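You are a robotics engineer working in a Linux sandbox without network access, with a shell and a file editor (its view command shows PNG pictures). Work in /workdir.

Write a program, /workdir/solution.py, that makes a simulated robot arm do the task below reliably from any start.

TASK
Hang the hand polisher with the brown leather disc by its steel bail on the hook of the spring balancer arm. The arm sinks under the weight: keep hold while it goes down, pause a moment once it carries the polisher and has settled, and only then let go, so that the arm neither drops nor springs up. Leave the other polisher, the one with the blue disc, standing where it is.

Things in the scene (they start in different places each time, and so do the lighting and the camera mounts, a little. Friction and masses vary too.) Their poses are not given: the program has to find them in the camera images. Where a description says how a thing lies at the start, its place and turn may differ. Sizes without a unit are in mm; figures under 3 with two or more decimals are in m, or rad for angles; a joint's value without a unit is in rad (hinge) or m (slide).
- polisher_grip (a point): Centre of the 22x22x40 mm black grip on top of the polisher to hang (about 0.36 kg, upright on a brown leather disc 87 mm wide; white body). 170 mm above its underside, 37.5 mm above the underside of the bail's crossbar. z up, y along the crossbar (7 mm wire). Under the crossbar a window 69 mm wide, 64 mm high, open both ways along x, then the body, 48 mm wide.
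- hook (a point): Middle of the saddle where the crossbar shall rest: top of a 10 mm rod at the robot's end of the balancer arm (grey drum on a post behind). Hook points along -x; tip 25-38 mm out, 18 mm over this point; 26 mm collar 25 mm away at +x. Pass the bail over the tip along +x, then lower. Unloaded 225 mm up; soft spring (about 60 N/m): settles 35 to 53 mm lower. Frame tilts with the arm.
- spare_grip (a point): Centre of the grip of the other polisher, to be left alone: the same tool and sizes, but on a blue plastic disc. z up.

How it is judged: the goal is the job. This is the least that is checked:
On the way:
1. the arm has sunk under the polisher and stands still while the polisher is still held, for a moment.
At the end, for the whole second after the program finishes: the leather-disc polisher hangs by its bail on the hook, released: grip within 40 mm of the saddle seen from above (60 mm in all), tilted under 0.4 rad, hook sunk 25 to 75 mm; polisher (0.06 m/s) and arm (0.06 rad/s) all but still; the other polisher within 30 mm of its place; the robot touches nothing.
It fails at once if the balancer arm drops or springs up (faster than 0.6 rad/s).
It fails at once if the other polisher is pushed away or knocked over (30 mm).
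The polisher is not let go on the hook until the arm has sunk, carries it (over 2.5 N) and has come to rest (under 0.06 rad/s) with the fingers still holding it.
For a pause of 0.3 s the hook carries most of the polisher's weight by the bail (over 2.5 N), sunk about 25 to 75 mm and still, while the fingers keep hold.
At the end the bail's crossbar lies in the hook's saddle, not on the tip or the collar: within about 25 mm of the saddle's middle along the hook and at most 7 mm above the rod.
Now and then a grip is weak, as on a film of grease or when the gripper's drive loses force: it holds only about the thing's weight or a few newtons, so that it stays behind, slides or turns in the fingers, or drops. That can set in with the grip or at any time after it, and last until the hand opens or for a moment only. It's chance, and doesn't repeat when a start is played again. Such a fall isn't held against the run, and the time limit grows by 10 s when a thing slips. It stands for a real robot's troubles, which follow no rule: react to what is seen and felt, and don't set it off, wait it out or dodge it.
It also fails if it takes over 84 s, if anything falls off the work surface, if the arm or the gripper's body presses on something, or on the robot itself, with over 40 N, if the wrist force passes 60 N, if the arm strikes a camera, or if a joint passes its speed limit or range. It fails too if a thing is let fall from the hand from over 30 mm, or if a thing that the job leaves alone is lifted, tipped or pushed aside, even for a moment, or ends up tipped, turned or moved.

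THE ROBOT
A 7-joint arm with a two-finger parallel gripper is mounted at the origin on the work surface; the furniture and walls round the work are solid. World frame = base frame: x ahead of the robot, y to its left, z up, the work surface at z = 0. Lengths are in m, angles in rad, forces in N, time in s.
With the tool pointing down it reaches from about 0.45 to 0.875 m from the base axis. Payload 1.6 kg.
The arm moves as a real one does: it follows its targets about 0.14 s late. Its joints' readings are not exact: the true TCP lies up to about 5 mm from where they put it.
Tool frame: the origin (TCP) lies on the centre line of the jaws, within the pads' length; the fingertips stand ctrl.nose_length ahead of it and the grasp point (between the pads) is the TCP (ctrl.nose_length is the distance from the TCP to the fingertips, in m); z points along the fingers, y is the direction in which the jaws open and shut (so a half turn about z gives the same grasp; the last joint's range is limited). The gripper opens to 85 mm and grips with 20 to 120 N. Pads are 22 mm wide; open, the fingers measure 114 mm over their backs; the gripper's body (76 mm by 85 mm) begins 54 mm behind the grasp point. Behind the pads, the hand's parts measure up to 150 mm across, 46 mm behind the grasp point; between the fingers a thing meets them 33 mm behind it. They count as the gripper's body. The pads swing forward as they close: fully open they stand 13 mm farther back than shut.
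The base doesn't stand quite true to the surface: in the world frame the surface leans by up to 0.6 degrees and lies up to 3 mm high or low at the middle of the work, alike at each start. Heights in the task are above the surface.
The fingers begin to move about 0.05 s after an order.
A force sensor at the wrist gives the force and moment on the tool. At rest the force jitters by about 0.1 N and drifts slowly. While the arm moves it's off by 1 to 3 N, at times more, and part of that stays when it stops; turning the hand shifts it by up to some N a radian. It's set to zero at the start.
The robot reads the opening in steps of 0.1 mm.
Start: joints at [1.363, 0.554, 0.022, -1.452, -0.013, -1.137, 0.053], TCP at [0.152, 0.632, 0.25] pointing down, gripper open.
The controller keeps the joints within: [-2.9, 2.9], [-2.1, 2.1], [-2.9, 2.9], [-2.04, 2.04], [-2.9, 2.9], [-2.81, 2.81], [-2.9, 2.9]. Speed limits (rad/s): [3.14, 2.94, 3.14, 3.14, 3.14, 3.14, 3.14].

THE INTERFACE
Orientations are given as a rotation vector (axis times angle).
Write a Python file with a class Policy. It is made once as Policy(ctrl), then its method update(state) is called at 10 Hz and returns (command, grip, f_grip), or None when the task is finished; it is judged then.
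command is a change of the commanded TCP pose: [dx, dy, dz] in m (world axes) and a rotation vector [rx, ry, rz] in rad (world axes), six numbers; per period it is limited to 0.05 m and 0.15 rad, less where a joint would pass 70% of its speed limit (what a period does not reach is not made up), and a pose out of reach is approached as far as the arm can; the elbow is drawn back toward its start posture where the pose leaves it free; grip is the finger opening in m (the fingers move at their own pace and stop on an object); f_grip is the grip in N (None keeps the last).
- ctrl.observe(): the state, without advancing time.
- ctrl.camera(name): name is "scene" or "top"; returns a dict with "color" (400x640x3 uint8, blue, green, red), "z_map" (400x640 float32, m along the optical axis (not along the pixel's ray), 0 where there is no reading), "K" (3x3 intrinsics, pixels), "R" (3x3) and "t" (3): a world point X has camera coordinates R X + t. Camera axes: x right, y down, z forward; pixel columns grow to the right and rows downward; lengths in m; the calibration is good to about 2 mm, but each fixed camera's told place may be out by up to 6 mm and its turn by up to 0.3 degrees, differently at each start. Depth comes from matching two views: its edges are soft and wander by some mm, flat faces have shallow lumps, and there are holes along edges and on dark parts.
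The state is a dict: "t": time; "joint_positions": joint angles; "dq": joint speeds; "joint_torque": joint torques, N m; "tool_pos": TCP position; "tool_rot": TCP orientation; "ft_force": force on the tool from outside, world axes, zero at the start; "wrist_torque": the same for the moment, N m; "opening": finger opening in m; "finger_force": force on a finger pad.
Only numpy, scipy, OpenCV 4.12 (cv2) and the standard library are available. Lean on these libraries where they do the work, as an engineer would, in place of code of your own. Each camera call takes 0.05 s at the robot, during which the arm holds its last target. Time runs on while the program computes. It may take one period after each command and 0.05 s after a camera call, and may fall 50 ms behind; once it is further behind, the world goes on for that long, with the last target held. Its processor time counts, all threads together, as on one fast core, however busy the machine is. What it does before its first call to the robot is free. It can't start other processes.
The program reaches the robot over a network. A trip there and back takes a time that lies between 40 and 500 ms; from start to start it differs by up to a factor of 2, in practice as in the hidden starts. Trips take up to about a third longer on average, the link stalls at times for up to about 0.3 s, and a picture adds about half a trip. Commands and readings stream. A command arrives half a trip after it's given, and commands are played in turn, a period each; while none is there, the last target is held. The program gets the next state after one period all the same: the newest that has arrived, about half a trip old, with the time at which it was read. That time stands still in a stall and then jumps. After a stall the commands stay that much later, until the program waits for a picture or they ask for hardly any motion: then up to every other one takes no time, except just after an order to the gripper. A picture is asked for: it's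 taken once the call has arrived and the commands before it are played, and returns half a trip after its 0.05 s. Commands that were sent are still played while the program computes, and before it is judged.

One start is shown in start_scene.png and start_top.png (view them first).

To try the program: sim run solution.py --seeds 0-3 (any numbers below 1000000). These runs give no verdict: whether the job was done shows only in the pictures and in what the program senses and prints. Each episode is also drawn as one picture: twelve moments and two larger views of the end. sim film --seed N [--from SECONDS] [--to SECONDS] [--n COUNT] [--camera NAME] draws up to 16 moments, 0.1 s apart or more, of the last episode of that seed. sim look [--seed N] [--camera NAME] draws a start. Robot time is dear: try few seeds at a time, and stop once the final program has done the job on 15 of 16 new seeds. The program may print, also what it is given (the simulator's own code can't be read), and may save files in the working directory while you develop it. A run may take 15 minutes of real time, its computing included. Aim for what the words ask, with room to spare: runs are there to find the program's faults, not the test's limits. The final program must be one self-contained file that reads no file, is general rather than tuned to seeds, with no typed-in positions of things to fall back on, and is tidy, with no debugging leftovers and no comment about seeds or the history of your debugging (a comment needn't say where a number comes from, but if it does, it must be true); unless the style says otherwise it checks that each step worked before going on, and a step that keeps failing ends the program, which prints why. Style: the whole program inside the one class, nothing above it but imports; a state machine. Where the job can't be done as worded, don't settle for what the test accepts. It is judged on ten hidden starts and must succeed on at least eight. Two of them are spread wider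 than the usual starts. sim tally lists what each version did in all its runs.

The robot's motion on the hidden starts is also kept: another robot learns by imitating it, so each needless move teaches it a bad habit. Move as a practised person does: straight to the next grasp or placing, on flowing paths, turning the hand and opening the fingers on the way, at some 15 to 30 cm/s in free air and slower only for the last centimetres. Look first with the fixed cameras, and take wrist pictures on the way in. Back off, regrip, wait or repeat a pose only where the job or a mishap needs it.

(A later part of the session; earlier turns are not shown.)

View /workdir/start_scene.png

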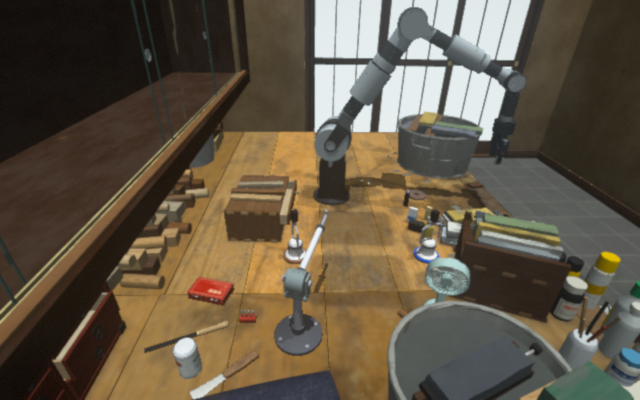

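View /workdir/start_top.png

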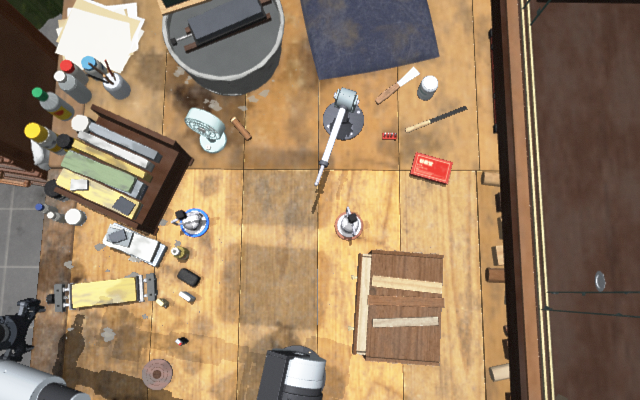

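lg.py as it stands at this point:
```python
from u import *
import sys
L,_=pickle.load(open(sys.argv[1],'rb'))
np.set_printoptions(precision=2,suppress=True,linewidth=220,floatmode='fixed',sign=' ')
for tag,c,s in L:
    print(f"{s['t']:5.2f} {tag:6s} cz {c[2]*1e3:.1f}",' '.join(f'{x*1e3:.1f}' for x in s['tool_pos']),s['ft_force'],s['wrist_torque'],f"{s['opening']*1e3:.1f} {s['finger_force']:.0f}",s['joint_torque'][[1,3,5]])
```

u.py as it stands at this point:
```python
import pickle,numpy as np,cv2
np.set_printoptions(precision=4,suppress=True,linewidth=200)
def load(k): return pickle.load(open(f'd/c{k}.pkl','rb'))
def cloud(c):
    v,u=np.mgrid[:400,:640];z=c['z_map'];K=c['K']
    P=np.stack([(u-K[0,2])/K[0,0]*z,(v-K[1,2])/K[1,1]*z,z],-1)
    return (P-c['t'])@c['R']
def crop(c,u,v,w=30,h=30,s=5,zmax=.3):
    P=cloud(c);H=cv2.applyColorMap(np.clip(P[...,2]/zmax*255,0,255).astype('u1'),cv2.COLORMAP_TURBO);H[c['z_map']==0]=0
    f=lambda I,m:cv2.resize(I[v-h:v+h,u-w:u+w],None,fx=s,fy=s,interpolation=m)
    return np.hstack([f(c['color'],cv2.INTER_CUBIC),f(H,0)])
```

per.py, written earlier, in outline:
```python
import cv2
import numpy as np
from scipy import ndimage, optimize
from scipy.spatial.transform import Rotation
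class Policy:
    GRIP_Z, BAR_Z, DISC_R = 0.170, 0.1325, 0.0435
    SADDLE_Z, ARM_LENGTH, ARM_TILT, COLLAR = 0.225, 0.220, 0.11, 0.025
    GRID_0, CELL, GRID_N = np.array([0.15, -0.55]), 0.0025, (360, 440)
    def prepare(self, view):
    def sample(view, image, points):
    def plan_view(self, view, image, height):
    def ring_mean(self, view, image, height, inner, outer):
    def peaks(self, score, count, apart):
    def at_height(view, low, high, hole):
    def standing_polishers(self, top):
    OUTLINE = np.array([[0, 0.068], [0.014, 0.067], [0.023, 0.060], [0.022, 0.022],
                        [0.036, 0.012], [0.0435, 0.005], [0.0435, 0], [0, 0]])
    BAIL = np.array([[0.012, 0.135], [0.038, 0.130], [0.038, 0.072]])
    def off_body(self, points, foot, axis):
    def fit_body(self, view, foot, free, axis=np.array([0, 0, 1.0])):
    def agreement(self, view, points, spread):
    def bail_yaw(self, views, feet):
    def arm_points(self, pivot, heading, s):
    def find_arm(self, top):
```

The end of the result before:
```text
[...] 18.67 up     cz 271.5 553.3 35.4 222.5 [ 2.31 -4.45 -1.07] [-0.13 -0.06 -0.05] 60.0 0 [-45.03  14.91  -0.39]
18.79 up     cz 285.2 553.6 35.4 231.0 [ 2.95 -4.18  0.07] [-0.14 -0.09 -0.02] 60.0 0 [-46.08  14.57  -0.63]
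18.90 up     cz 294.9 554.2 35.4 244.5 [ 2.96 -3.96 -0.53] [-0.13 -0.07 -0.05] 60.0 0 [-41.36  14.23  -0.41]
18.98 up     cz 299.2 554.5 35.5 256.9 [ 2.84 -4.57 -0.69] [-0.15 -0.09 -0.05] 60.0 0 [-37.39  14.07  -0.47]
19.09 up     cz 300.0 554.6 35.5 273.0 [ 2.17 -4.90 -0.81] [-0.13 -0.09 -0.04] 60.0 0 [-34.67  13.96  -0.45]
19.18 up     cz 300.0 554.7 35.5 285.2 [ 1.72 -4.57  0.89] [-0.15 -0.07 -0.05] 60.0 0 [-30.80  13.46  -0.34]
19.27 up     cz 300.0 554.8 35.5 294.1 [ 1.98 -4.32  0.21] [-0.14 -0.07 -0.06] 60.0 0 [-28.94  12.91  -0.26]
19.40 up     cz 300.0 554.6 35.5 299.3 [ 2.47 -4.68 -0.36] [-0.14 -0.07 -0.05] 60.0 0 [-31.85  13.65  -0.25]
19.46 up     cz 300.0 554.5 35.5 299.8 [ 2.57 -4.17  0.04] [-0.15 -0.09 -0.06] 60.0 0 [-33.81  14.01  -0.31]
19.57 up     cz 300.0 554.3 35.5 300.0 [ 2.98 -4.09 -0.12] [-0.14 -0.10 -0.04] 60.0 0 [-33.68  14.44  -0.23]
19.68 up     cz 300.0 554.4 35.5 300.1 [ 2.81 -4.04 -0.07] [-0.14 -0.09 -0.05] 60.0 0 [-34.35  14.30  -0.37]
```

View /workdir/pics/film_8_0.png

```bash
cd /workdir; python3 lg.py l/5783.pkl | cut -c1-100 | awk 'NR>25'; cat > v2.py <<'E'
from u import *
import glob
from per import Policy
p=Policy();rows=[]
for f in sorted(glob.glob('l/*.pkl')):
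    L,P=pickle.load(open(f,'rb'));row=[];print(P['H'])
    for k in('pre','hold','end'):
        sc,tp,c=P[k]
        for im in (sc,tp):
            q=im['K']@(im['R']@np.r_[c[:2],.2]+im['t']);u,v=(q[:2]/q[2]).astype(int)
            row.append(crop(im,u,v,32,55,5)[:,:320])
        print(k,c,p.fit_body(p.prepare(sc),np.r_[c[:2],c[2]-.172 if k!='end' else .05],3))
    rows.append(np.hstack(row))
cv2.imwrite('a.png',np.vstack(rows))
E
python3 v2.py
```

View /workdir/a.png

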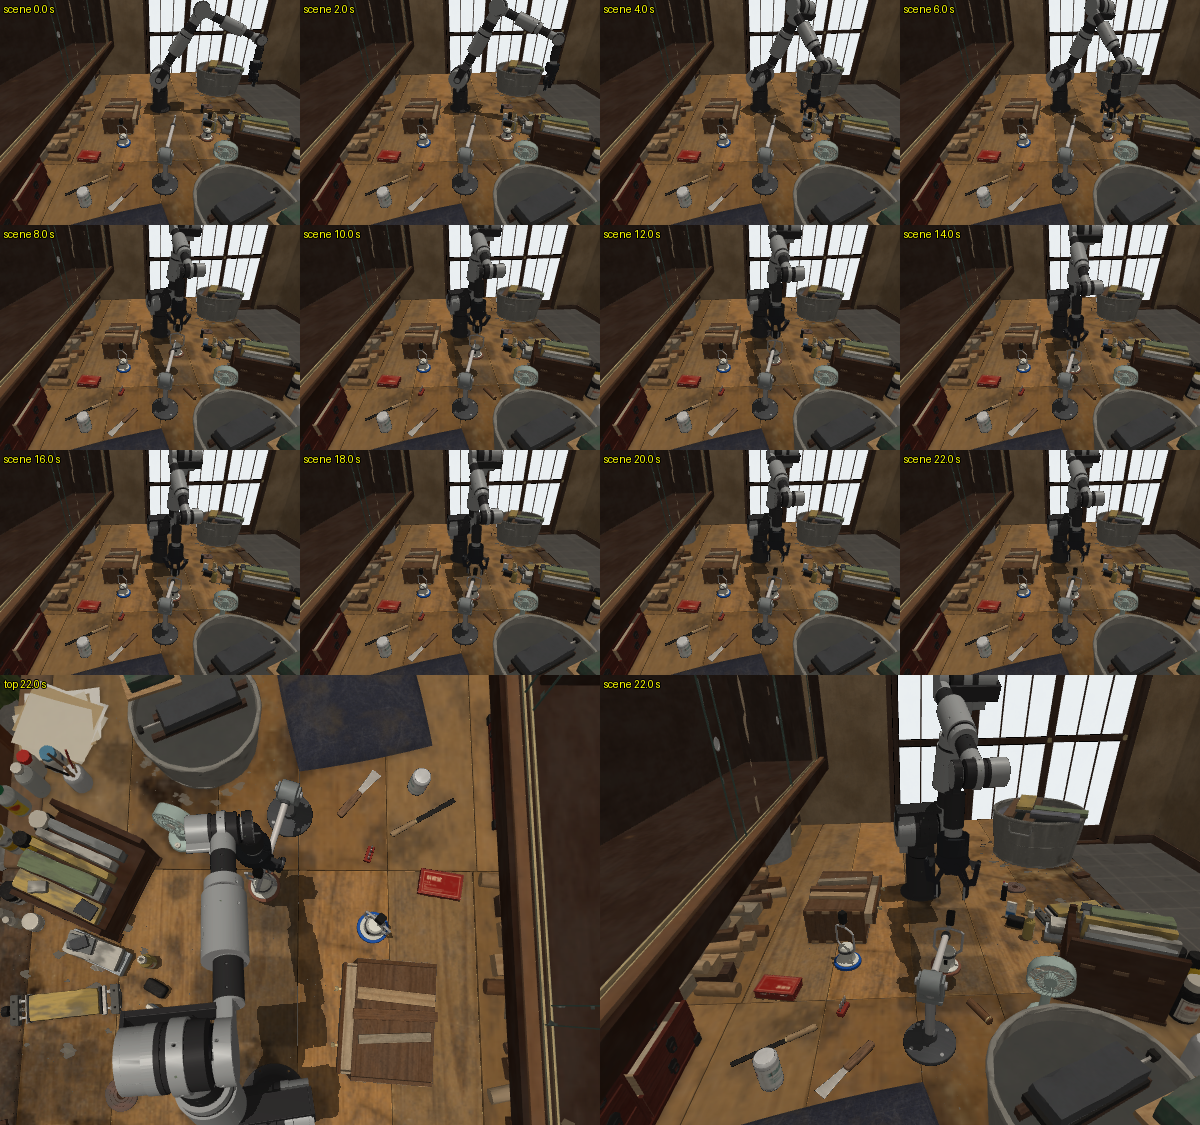

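```text
 3.41 reach  cz 173.8 372.4 244.5 215.4 [ 1.60  0.34  0.07] [-0.01 -0.02 -0.01] 60.0 0 [-19.85  10.3
 3.50 reach  cz 172.2 372.5 243.5 202.1 [ 0.36  1.10 -0.79] [ 0.00 -0.01 -0.00] 60.0 0 [-26.07   9.6
 3.60 reach  cz 172.0 372.4 243.4 191.1 [ 0.80  0.75 -1.25] [ 0.02  0.01 -0.03] 60.0 0 [-25.58   8.9
 3.71 pre    cz 172.0 372.3 243.8 182.1 [ 0.85  1.05 -0.59] [ 0.02  0.01  0.00] 60.0 0 [-28.03   8.6
 3.81 pre    cz 172.0 372.0 244.0 176.5 [ 0.62  0.97 -0.36] [ 0.01  0.01 -0.00] 60.0 0 [-30.90   8.4
 3.90 pre    cz 172.0 371.8 244.2 173.8 [ 0.28  1.07 -0.05] [ 0.01 -0.00  0.00] 60.0 0 [-29.82   8.2
 3.99 pre    cz 172.0 371.8 244.4 172.9 [ 0.50  1.00  0.14] [ 0.01  0.00 -0.01] 60.0 0 [-26.06   8.0
 4.10 pre    cz 172.0 371.9 244.5 172.9 [ 0.49  1.06 -0.10] [ 0.03  0.01 -0.01] 60.0 0 [-24.02   7.9
 4.20 pre    cz 172.0 371.9 244.4 172.9 [ 0.65  0.93  0.04] [ 0.01  0.00 -0.02] 60.0 0 [-22.80   7.9
 4.31 close  cz 172.0 371.9 244.4 172.8 [ 0.76  0.89  0.08] [ 0.00  0.01  0.01] 60.0 0 [-22.87   7.9
 4.40 close  cz 172.0 371.9 244.3 172.6 [ 0.50  1.00  0.17] [ 0.01 -0.01 -0.01] 60.0 0 [-23.44   7.9
 4.51 close  cz 172.0 371.8 244.3 172.5 [ 0.59  0.95 -0.06] [-0.01  0.01 -0.02] 60.0 0 [-23.48   7.8
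 4.61 close  cz 172.0 371.8 244.2 172.4 [ 0.56  1.02 -0.24] [ 0.00  0.00 -0.02] 60.0 0 [-23.36   7.9
 4.69 close  cz 172.0 371.8 244.2 172.4 [ 0.50  0.93 -0.16] [ 0.01 -0.02 -0.01] 58.6 0 [-23.22   7.9
 4.78 close  cz 172.0 371.8 244.2 172.4 [ 0.65  1.13 -0.33] [ 0.00  0.00 -0.01] 45.6 0 [-23.28   7.9
 4.91 close  cz 172.0 371.7 244.2 172.4 [-1.58  0.39  1.20] [-0.08  0.31 -0.01] 26.7 1 [-23.20   8.2
 4.98 close  cz 172.0 371.8 244.2 172.2 [ 1.63  0.69 -2.14] [ 0.04 -0.14 -0.01] 21.0 59 [-24.16   8.
 5.09 close  cz 172.0 371.6 244.1 172.0 [ 0.75  0.95 -3.12] [ 0.02 -0.03 -0.01] 21.0 59 [-24.99   9.
 5.21 close  cz 172.0 371.6 244.1 172.0 [ 0.70  0.88 -2.59] [ 0.02  0.02 -0.01] 21.0 59 [-24.60   8.
 5.30 close  cz 172.0 371.6 244.1 172.0 [ 0.70  0.90 -2.68] [ 0.02  0.02 -0.01] 21.0 59 [-24.63   8.
 5.39 close  cz 172.0 371.6 244.1 172.0 [ 0.59  1.06 -2.69] [ 0.03  0.01 -0.01] 21.0 59 [-24.51   9.
 5.50 carry  cz 172.0 371.6 244.1 172.0 [ 0.70  0.88 -2.64] [ 0.01  0.03 -0.02] 21.0 59 [-24.55   8.
 5.60 carry  cz 172.1 371.6 244.1 172.0 [ 0.53  1.03 -2.63] [ 0.02  0.02  0.00] 21.0 59 [-24.59   9.
 5.71 carry  cz 173.8 371.6 244.1 172.0 [ 0.65  1.00 -2.65] [ 0.02  0.01 -0.01] 21.0 59 [-24.69   9.
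 5.80 carry  cz 179.4 371.6 244.1 172.0 [ 0.63  1.04 -2.56] [ 0.01  0.01 -0.02] 21.0 59 [-24.66   8.
 5.90 carry  cz 189.0 371.6 244.1 172.0 [ 0.67  1.03 -2.54] [ 0.02  0.01 -0.01] 21.0 59 [-24.90   8.
 6.01 carry  cz 200.0 371.5 244.2 172.0 [ 0.69  0.91 -3.00] [-0.02 -0.04 -0.01] 21.0 59 [-29.10   9.
 6.09 carry  cz 209.3 371.0 244.0 172.1 [ 1.05  1.36 -3.65] [ 0.06 -0.04 -0.01] 21.0 59 [-39.49  12.
 6.21 carry  cz 216.0 370.2 243.7 175.9 [ 0.40  1.22 -3.68] [ 0.01  0.01 -0.03] 21.0 59 [-44.15  13.
 6.31 carry  cz 221.4 371.1 243.9 184.3 [ 0.88  0.88 -4.08] [ 0.02  0.00 -0.00] 21.0 59 [-38.18  13.
 6.41 carry  cz 226.5 372.3 243.7 195.4 [ 0.78  1.77 -2.65] [ 0.04  0.04 -0.01] 21.0 59 [-27.44  13.
 6.50 carry  cz 231.6 375.0 242.0 205.2 [ 0.44  0.73 -3.57] [ 0.08  0.06 -0.01] 21.0 59 [-20.79  13.
 6.61 carry  cz 236.6 381.1 237.1 214.2 [-0.08  1.08 -3.94] [ 0.01  0.04 -0.01] 21.0 59 [-21.83  13.
 6.71 carry  cz 241.7 388.9 230.4 220.8 [-1.19 -1.18 -1.59] [ 0.04  0.02 -0.00] 21.0 59 [-16.97  13.
 6.78 carry  cz 246.8 394.9 224.8 224.5 [-0.50  1.03 -3.93] [ 0.01 -0.00 -0.02] 21.0 59 [-19.41  13.
 6.90 carry  cz 251.9 406.3 213.5 230.8 [ 0.19  0.11 -4.06] [-0.01  0.02 -0.00] 21.0 59 [-22.59  14.
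 7.01 carry  cz 257.0 416.1 203.4 236.2 [-1.02 -0.03 -3.86] [ 0.00  0.01 -0.00] 21.0 59 [-23.01  14.
 7.10 carry  cz 262.1 424.1 194.5 240.9 [-0.92  0.61 -2.96] [ 0.02  0.02  0.02] 21.0 59 [-23.36  14.
 7.20 carry  cz 267.2 432.7 184.5 245.9 [-1.54  0.47 -4.05] [ 0.00 -0.00 -0.01] 21.0 59 [-23.80  14.
 7.29 carry  cz 272.3 440.4 175.1 250.6 [-0.64 -1.81 -3.83] [-0.00  0.01  0.00] 21.0 59 [-24.22  14.
 7.39 carry  cz 277.4 448.5 164.5 255.7 [-1.57 -1.23 -3.65] [ 0.01 -0.00  0.03] 21.0 59 [-24.72  14.
 7.47 carry  cz 282.5 455.1 155.4 259.9 [-0.91 -0.37 -1.66] [-0.01  0.00  0.01] 21.0 59 [-25.01  14.
 7.58 carry  cz 287.6 462.8 144.3 265.0 [-2.04 -0.53 -3.46] [-0.01 -0.01  0.01] 21.0 59 [-25.48  14.
 7.71 carry  cz 292.6 472.6 128.9 271.8 [-1.54 -0.53 -3.19] [ 0.01  0.01 -0.01] 21.0 59 [-26.08  14.
 7.81 carry  cz 297.1 479.6 117.1 276.9 [-2.74  0.47 -2.11] [ 0.01  0.02  0.01] 21.0 59 [-26.24  14.
 7.90 carry  cz 300.1 485.7 105.9 281.5 [-2.73 -0.08 -3.02] [ 0.00  0.02 -0.00] 21.0 59 [-26.24  15.
 8.00 carry  cz 301.3 492.2 93.5 286.7 [-3.28  0.64 -2.73] [-0.01 -0.00  0.01] 21.0 59 [-26.34  15.1
 8.10 carry  cz 301.5 498.3 80.9 291.7 [-3.64  0.39 -2.76] [-0.02  0.01 -0.00] 21.0 59 [-27.32  14.8
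 8.19 look   cz 301.5 503.3 69.7 296.1 [-2.89  1.26 -4.13] [-0.03 -0.02  0.00] 21.0 59 [-29.23  14.5
 8.29 look   cz 301.5 507.6 59.5 299.9 [-3.80  0.25 -2.24] [-0.12 -0.01 -0.01] 21.0 59 [-31.58  14.1
 8.41 look   cz 301.5 510.3 52.1 302.1 [-2.42 -0.08 -2.81] [-0.06 -0.02 -0.01] 21.0 59 [-39.99  14.2
 8.50 look   cz 301.5 511.1 50.5 302.1 [-2.95  0.24 -3.39] [-0.06  0.02 -0.00] 21.0 59 [-39.70  13.4
 9.60 look   cz 301.5 511.5 49.9 302.0 [-3.03  0.48 -3.21] [-0.02  0.02 -0.02] 21.0 59 [-31.21  11.8
 9.68 look   cz 301.5 511.5 49.9 302.0 [-3.04  0.65 -3.29] [-0.01  0.00 -0.03] 21.0 59 [-30.93  11.9
 9.81 look   cz 301.5 511.5 49.9 302.0 [-3.14  0.44 -3.25] [-0.02  0.01 -0.01] 21.0 59 [-30.51  11.8
 9.90 look   cz 301.5 511.6 49.9 301.7 [-3.29  0.30 -3.32] [-0.01  0.00  0.01] 21.0 59 [-39.71  11.5
10.01 look   cz 301.5 511.5 50.1 301.2 [-3.19  0.50 -3.60] [-0.01  0.02 -0.02] 21.0 59 [-38.60  11.9
10.09 in     cz 301.5 511.5 50.3 301.5 [-2.91  0.62 -3.40] [ 0.00  0.01 -0.02] 21.0 59 [-34.50  11.9
10.19 in     cz 301.5 511.6 49.9 301.8 [-2.90  0.60 -3.17] [-0.03  0.01 -0.02] 21.0 59 [-35.99  11.6
10.30 in     cz 301.5 511.5 49.9 301.9 [-2.89  0.30 -3.40] [-0.03  0.04 -0.00] 21.0 59 [-35.62  11.8
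10.41 in     cz 301.5 511.5 49.9 301.9 [-2.96  0.52 -3.25] [-0.00  0.01 -0.00] 21.0 59 [-35.15  11.9
10.51 in     cz 301.5 511.5 49.9 301.9 [-2.77  0.43 -3.25] [-0.01  0.01 -0.00] 21.0 59 [-35.08  11.9
10.60 in     cz 301.5 511.6 49.9 301.9 [-2.80  0.33 -3.36] [-0.02  0.02 -0.01] 21.0 59 [-33.67  12.2
10.71 in     cz 301.5 512.4 49.7 301.9 [-3.00  0.42 -2.94] [-0.01  0.00 -0.02] 21.0 59 [-29.53  15.8
10.81 in     cz 301.5 515.3 49.1 302.1 [-4.08  0.88 -3.64] [-0.01  0.06 -0.02] 21.0 59 [-17.17  17.5
10.89 in     cz 301.5 520.8 48.2 302.8 [-3.65  0.77 -3.43] [ 0.00  0.07 -0.02] 21.0 59 [-17.77  16.4
11.00 in     cz 301.5 530.3 46.6 302.6 [-3.33 -0.33 -3.12] [-0.00  0.02 -0.01] 21.0 59 [-24.67  15.9
11.10 in     cz 301.5 540.0 44.8 301.9 [-3.59  0.33 -3.09] [-0.01  0.02 -0.02] 21.0 59 [-29.18  15.8
11.18 in     cz 301.5 548.1 43.2 301.6 [-3.45  0.65 -3.11] [-0.01  0.01 -0.01] 21.0 59 [-30.15  15.9
11.31 in     cz 301.5 560.3 41.0 301.6 [-3.39  1.42 -2.99] [-0.03  0.01 -0.02] 21.0 59 [-31.92  15.3
11.41 in     cz 301.5 569.2 39.4 301.6 [-2.45  0.50 -4.34] [-0.03 -0.02 -0.01] 21.0 59 [-35.97  14.6
11.50 in     cz 301.5 575.2 38.2 301.4 [-2.87  0.22 -3.60] [-0.03 -0.05 -0.03] 21.0 59 [-39.27  14.3
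11.57 in     cz 301.5 577.9 37.7 301.3 [-2.95  0.26 -3.80] [ 0.01 -0.05 -0.01] 21.0 59 [-39.17  14.7
11.71 in     cz 301.5 580.0 37.4 301.2 [-3.20  0.12 -3.79] [-0.03  0.01 -0.01] 21.0 59 [-44.21  14.9
11.81 in     cz 301.5 580.6 37.6 301.5 [-3.37  0.46 -3.74] [-0.02  0.02 -0.02] 21.0 59 [-43.15  12.7
11.89 in     cz 301.5 580.9 37.7 302.1 [-2.92  0.40 -3.17] [-0.01 -0.01 -0.03] 21.0 59 [-41.18  11.8
12.01 in     cz 301.5 580.4 37.6 302.2 [-2.88 -0.06 -3.38] [-0.01  0.02 -0.01] 21.0 59 [-40.62  12.4
12.08 in     cz 301.5 580.3 37.6 302.2 [-2.97  0.07 -3.54] [-0.02  0.02 -0.01] 21.0 59 [-40.97  12.4
12.21 down   cz 301.5 580.4 37.5 302.0 [-3.20  0.44 -3.33] [-0.02  0.00 -0.01] 21.0 59 [-41.18  12.3
12.31 down   cz 301.5 580.4 37.5 302.0 [-3.09  0.41 -3.38] [-0.01  0.01 -0.01] 21.0 59 [-41.09  12.3
12.38 down   cz 301.0 580.4 37.5 302.0 [-3.10  0.16 -3.42] [-0.03 -0.00 -0.02] 21.0 59 [-41.14  12.3
12.51 down   cz 299.7 580.4 37.4 301.9 [-3.11  0.28 -3.21] [-0.01 -0.00 -0.02] 21.0 59 [-41.07  12.3
12.57 down   cz 297.2 580.4 37.4 301.9 [-3.15  0.33 -3.11] [-0.02  0.01 -0.02] 21.0 59 [-40.95  12.2
12.70 down   cz 294.3 580.4 37.4 301.9 [-3.21  0.32 -2.98] [-0.02  0.02 -0.03] 21.0 59 [-40.76  12.3
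12.80 down   cz 291.3 580.4 37.4 301.7 [-3.09  0.35 -3.06] [-0.01  0.01 -0.01] 21.0 59 [-40.08  12.1
12.91 down   cz 288.3 580.5 37.4 300.6 [-2.82  0.42 -3.26] [-0.02  0.02 -0.02] 21.0 59 [-39.60  11.9
13.00 down   cz 285.3 580.4 37.4 299.0 [-3.06 -0.18 -2.92] [-0.01  0.02 -0.03] 21.0 59 [-36.90  12.1
13.09 down   cz 282.3 580.4 37.4 297.0 [-3.00  1.13 -3.44] [-0.02  0.03 -0.01] 21.0 59 [-31.45  12.1
13.21 down   cz 279.3 580.4 37.4 294.0 [-3.06  0.54 -2.42] [-0.02  0.02 -0.01] 21.0 59 [-30.43  12.1
13.30 down   cz 276.3 580.4 37.4 290.9 [-2.86  1.02 -2.98] [-0.01  0.03 -0.01] 21.0 59 [-31.91  12.1
13.41 down   cz 273.3 580.4 37.4 287.3 [-3.23  0.08 -3.59] [-0.03  0.01 -0.01] 21.0 59 [-32.52  12.1
13.49 down   cz 270.3 580.4 37.4 284.6 [-3.52  0.37 -3.25] [-0.01  0.01 -0.01] 21.0 59 [-32.54  12.0
13.61 down   cz 267.3 580.4 37.4 281.1 [-2.95  0.10 -3.42] [-0.02  0.02 -0.01] 21.0 59 [-32.32  12.0
13.70 down   cz 264.3 580.4 37.4 278.3 [-3.23  0.35 -3.91] [-0.01  0.01 -0.01] 21.0 59 [-32.27  12.0
13.78 down   cz 261.3 580.4 37.4 276.1 [-2.78  0.40 -3.46] [-0.01  0.01 -0.01] 21.0 59 [-32.40  12.0
13.91 down   cz 258.3 580.4 37.4 272.1 [-2.99  0.27 -3.43] [-0.00  0.02 -0.02] 21.0 59 [-32.42  11.9
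14.01 down   cz 255.3 580.4 37.4 269.1 [-2.85  0.13 -3.37] [-0.01  0.02 -0.02] 21.0 59 [-32.59  11.8
14.10 down   cz 252.3 580.4 37.4 266.3 [-3.45  0.56 -2.03] [-0.03  0.05 -0.01] 21.0 59 [-32.41  11.6
14.21 down   cz 249.3 580.5 37.3 263.2 [-3.22  0.14 -1.60] [-0.09  0.05 -0.02] 21.0 59 [-31.78  11.3
14.31 down   cz 246.3 580.5 37.3 260.2 [-3.35  0.08 -1.83] [-0.08  0.06 -0.02] 21.0 59 [-31.85  11.4
14.40 down   cz 243.3 580.5 37.3 257.4 [-3.47  0.25 -1.44] [-0.08  0.08 -0.04] 21.0 59 [-31.96  11.3
14.50 down   cz 240.3 580.5 37.4 254.4 [-3.76  0.74 -2.23] [-0.10  0.09 -0.01] 21.0 59 [-32.00  11.2
14.61 down   cz 237.3 580.4 37.4 251.1 [-3.34  0.31 -1.26] [-0.11  0.09  0.01] 21.0 59 [-31.98  11.1
14.71 down   cz 234.3 580.4 37.4 248.1 [-3.45  0.19 -1.14] [-0.12  0.11 -0.02] 21.0 59 [-31.94  11.1
14.79 down   cz 231.3 580.4 37.4 245.6 [-3.18 -0.38 -0.98] [-0.12  0.14 -0.00] 21.0 59 [-31.84  11.0
14.90 down   cz 228.3 580.4 37.4 242.4 [-3.67 -0.14 -0.83] [-0.13  0.14 -0.02] 21.0 59 [-31.84  10.9
14.99 down   cz 225.3 580.4 37.4 239.6 [-3.68 -0.21 -0.37] [-0.15  0.15 -0.02] 21.0 59 [-31.86  10.8
15.11 down   cz 222.8 580.4 37.4 236.1 [-3.92 -0.86 -0.32] [-0.17  0.16 -0.02] 21.0 59 [-31.90  10.6
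15.18 down   cz 221.1 580.4 37.4 233.9 [-3.86 -0.42 -0.77] [-0.17  0.17 -0.02] 21.0 59 [-31.86  10.7
15.31 down   cz 220.6 580.5 37.3 230.1 [-3.90 -0.16 -0.68] [-0.19  0.15 -0.03] 21.0 59 [-31.93  10.5
15.37 down   cz 220.5 580.5 37.3 228.4 [-3.28 -1.04  0.23] [-0.24  0.12 -0.03] 21.0 59 [-31.91  10.5
15.50 hold   cz 220.5 580.6 37.3 224.7 [-2.96 -0.78 -0.11] [-0.27  0.05 -0.02] 21.0 59 [-32.74  10.2
15.61 hold   cz 220.5 580.6 37.3 222.5 [-3.07 -0.65 -0.10] [-0.26 -0.01 -0.02] 21.0 59 [-33.54  10.0
15.70 hold   cz 220.5 580.6 37.4 221.4 [-3.17 -0.92 -0.12] [-0.25  0.02 -0.01] 21.0 59 [-33.36  10.0
15.81 hold   cz 220.5 580.5 37.4 221.0 [-2.98 -0.28  0.21] [-0.24  0.01 -0.01] 21.0 59 [-33.86  10.0
15.88 hold   cz 220.5 580.5 37.5 220.8 [-3.27 -0.44  0.28] [-0.24 -0.01 -0.01] 21.0 59 [-35.10   9.8
15.98 hold   cz 220.5 580.5 37.5 220.6 [-3.27 -0.38  0.33] [-0.21 -0.00 -0.04] 21.0 59 [-37.14   9.8
16.10 hold   cz 220.5 580.4 37.5 220.4 [-3.15 -0.52  0.42] [-0.21 -0.01 -0.02] 21.0 59 [-40.13   9.8
16.20 hold   cz 220.5 580.4 37.5 220.2 [-3.45 -0.40  0.28] [-0.21 -0.00 -0.02] 21.0 59 [-41.78   9.9
16.31 hold   cz 220.5 580.4 37.5 220.4 [-3.28 -0.22  0.28] [-0.18  0.00 -0.01] 21.0 59 [-41.04  10.0
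16.38 hold   cz 220.5 580.3 37.5 220.6 [-3.32 -0.43  0.58] [-0.19  0.03 -0.03] 21.0 59 [-40.62  10.0
16.48 hold   cz 220.5 580.3 37.5 220.8 [-3.48 -0.57  0.35] [-0.17  0.04 -0.02] 21.0 59 [-40.61  10.0
16.60 hold   cz 220.5 580.3 37.5 220.8 [-3.48 -0.25  0.16] [-0.17  0.05 -0.01] 21.0 59 [-40.69  10.0
16.71 hold   cz 220.5 580.3 37.5 220.8 [-3.48 -0.15 -0.01] [-0.18  0.06 -0.01] 21.0 59 [-40.85  10.2
16.80 hold   cz 220.5 580.3 37.5 220.9 [-3.67 -0.22  0.14] [-0.15  0.08 -0.01] 21.0 59 [-40.88  10.0
16.90 hold   cz 220.5 580.3 37.5 220.9 [-3.52 -0.15  0.22] [-0.14  0.08 -0.03] 21.0 59 [-40.87  10.0
17.01 open   cz 220.5 580.4 37.5 220.9 [-3.76 -0.20  0.19] [-0.14  0.11 -0.02] 21.0 59 [-40.92  10.1
18.06 open   cz 220.5 580.4 37.5 220.9 [-3.82  0.09  0.32] [-0.12  0.18 -0.04] 21.0 59 [-40.69  10.4
18.19 open   cz 220.5 580.4 37.5 220.9 [-4.06 -0.04  0.38] [-0.12  0.17 -0.01] 21.0 59 [-40.79  10.3
18.28 open   cz 220.5 580.4 37.5 220.9 [-4.01 -0.02  0.58] [-0.12  0.17 -0.03] 21.0 59 [-40.74  10.5
18.39 open   cz 220.5 580.6 37.6 220.9 [-2.95  0.46  0.00] [ 0.00  0.01 -0.03] 30.6 0 [-41.34  10.16
18.48 open   cz 220.5 580.7 37.7 220.9 [-3.52  0.49  0.19] [ 0.01  0.02 -0.01] 44.2 0 [-41.43   9.90
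18.59 open   cz 220.5 580.7 37.6 221.0 [-3.40  0.62  0.13] [ 0.01  0.01 -0.02] 59.3 0 [-40.69   9.71
18.69 open   cz 220.5 580.6 37.5 221.0 [-2.99  0.41 -0.02] [ 0.00  0.03 -0.02] 60.0 0 [-40.70  10.07
18.76 open   cz 220.5 580.6 37.5 220.9 [-3.21  0.20  0.07] [ 0.01  0.04  0.00] 60.0 0 [-40.89   9.90
18.88 open   cz 220.5 580.6 37.5 220.9 [-3.37  0.36 -0.02] [ 0.00  0.03 -0.02] 60.0 0 [-40.86   9.98
18.98 open   cz 220.5 580.5 37.5 220.9 [-3.25  0.32  0.09] [-0.01  0.02 -0.02] 60.0 0 [-40.81  10.02
19.08 open   cz 220.5 580.5 37.5 220.9 [-3.22  0.39  0.17] [ 0.01  0.02 -0.03] 60.0 0 [-40.77  10.05
19.19 up     cz 220.5 580.5 37.5 220.9 [-3.10  0.42  0.05] [-0.01  0.02 -0.03] 60.0 0 [-40.78  10.01
19.27 up     cz 220.7 580.5 37.5 220.9 [-3.17  0.25 -0.03] [-0.00  0.01 -0.01] 60.0 0 [-40.87  10.02
19.37 up     cz 222.8 580.5 37.5 220.9 [-3.23  0.12  0.03] [ 0.01  0.02 -0.02] 60.0 0 [-40.87  10.06
19.49 up     cz 229.7 580.5 37.5 220.9 [-2.96  0.31  0.14] [ 0.00  0.04 -0.02] 60.0 0 [-40.87  10.06
19.59 up     cz 241.8 580.5 37.4 220.9 [-3.18  0.11  0.00] [ 0.01  0.01 -0.01] 60.0 0 [-41.03  10.08
19.67 up     cz 256.5 580.5 37.5 221.0 [-3.30  0.29  0.02] [-0.00  0.02 -0.03] 60.0 0 [-42.18  10.54
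19.79 up     cz 271.5 579.4 37.3 222.3 [-2.78 -0.12 -0.66] [ 0.00  0.04 -0.02] 60.0 0 [-47.00  15.06
19.88 up     cz 285.2 579.3 37.3 227.2 [-2.88  0.40 -0.51] [-0.01  0.03 -0.01] 60.0 0 [-49.16  15.07
19.99 up     cz 294.9 579.9 37.4 238.8 [-3.59  0.09 -0.56] [ 0.00  0.02 -0.00] 60.0 0 [-45.77  14.69
20.09 up     cz 299.2 580.3 37.4 253.1 [-3.51  0.98 -0.74] [ 0.00  0.03 -0.01] 60.0 0 [-40.56  14.18
20.18 up     cz 300.0 580.5 37.5 267.0 [-3.26  0.66  0.64] [ 0.02  0.03 -0.02] 60.0 0 [-37.59  14.12
20.28 up     cz 300.0 580.6 37.5 281.2 [-3.64  0.97  0.15] [ 0.01  0.03 -0.01] 60.0 0 [-33.86  13.53
20.38 up     cz 300.0 580.7 37.5 292.1 [-2.32  0.03  0.86] [ 0.01  0.03 -0.01] 60.0 0 [-31.51  13.04
20.48 up     cz 300.0 580.6 37.5 298.1 [-3.00  0.35 -0.11] [ 0.01  0.02 -0.02] 60.0 0 [-32.70  13.19
20.57 up     cz 300.0 580.5 37.4 299.7 [-3.04  0.17  0.20] [ 0.01  0.03 -0.00] 60.0 0 [-35.73  13.87
20.68 up     cz 300.0 580.3 37.4 300.0 [-2.99  0.19  0.17] [-0.00  0.02 -0.00] 60.0 0 [-36.38  14.44
20.78 up     cz 300.0 580.3 37.4 300.0 [-3.04 -0.03  0.15] [ 0.00  0.02 -0.04] 60.0 0 [-37.21  14.51
[array([ 0.5577,  0.0343, -0.3388]), array([ 0.551 ,  0.0358, -0.2966])]
pre [ 0.4878  0.0569  0.3015 -0.3177] (array([0.4894, 0.0591, 0.1264]), 256)
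hold [ 0.5543  0.035   0.2205 -0.3177] (array([0.5554, 0.0383, 0.0474]), 322)
end [ 0.5543  0.035   0.3    -0.3177] (array([0.555 , 0.0367, 0.0526]), 291)
[array([ 0.5784,  0.0403, -0.1847]), array([ 0.5822,  0.0337, -0.1741])]
pre [ 0.5114  0.0495  0.3015 -0.1794] (array([0.5151, 0.0553, 0.1306]), 260)
hold [ 0.5803  0.037   0.2205 -0.1794] (array([0.5847, 0.0417, 0.0479]), 269)
end [ 0.5803  0.037   0.3    -0.1794] (array([0.5844, 0.0367, 0.0491]), 250)
```

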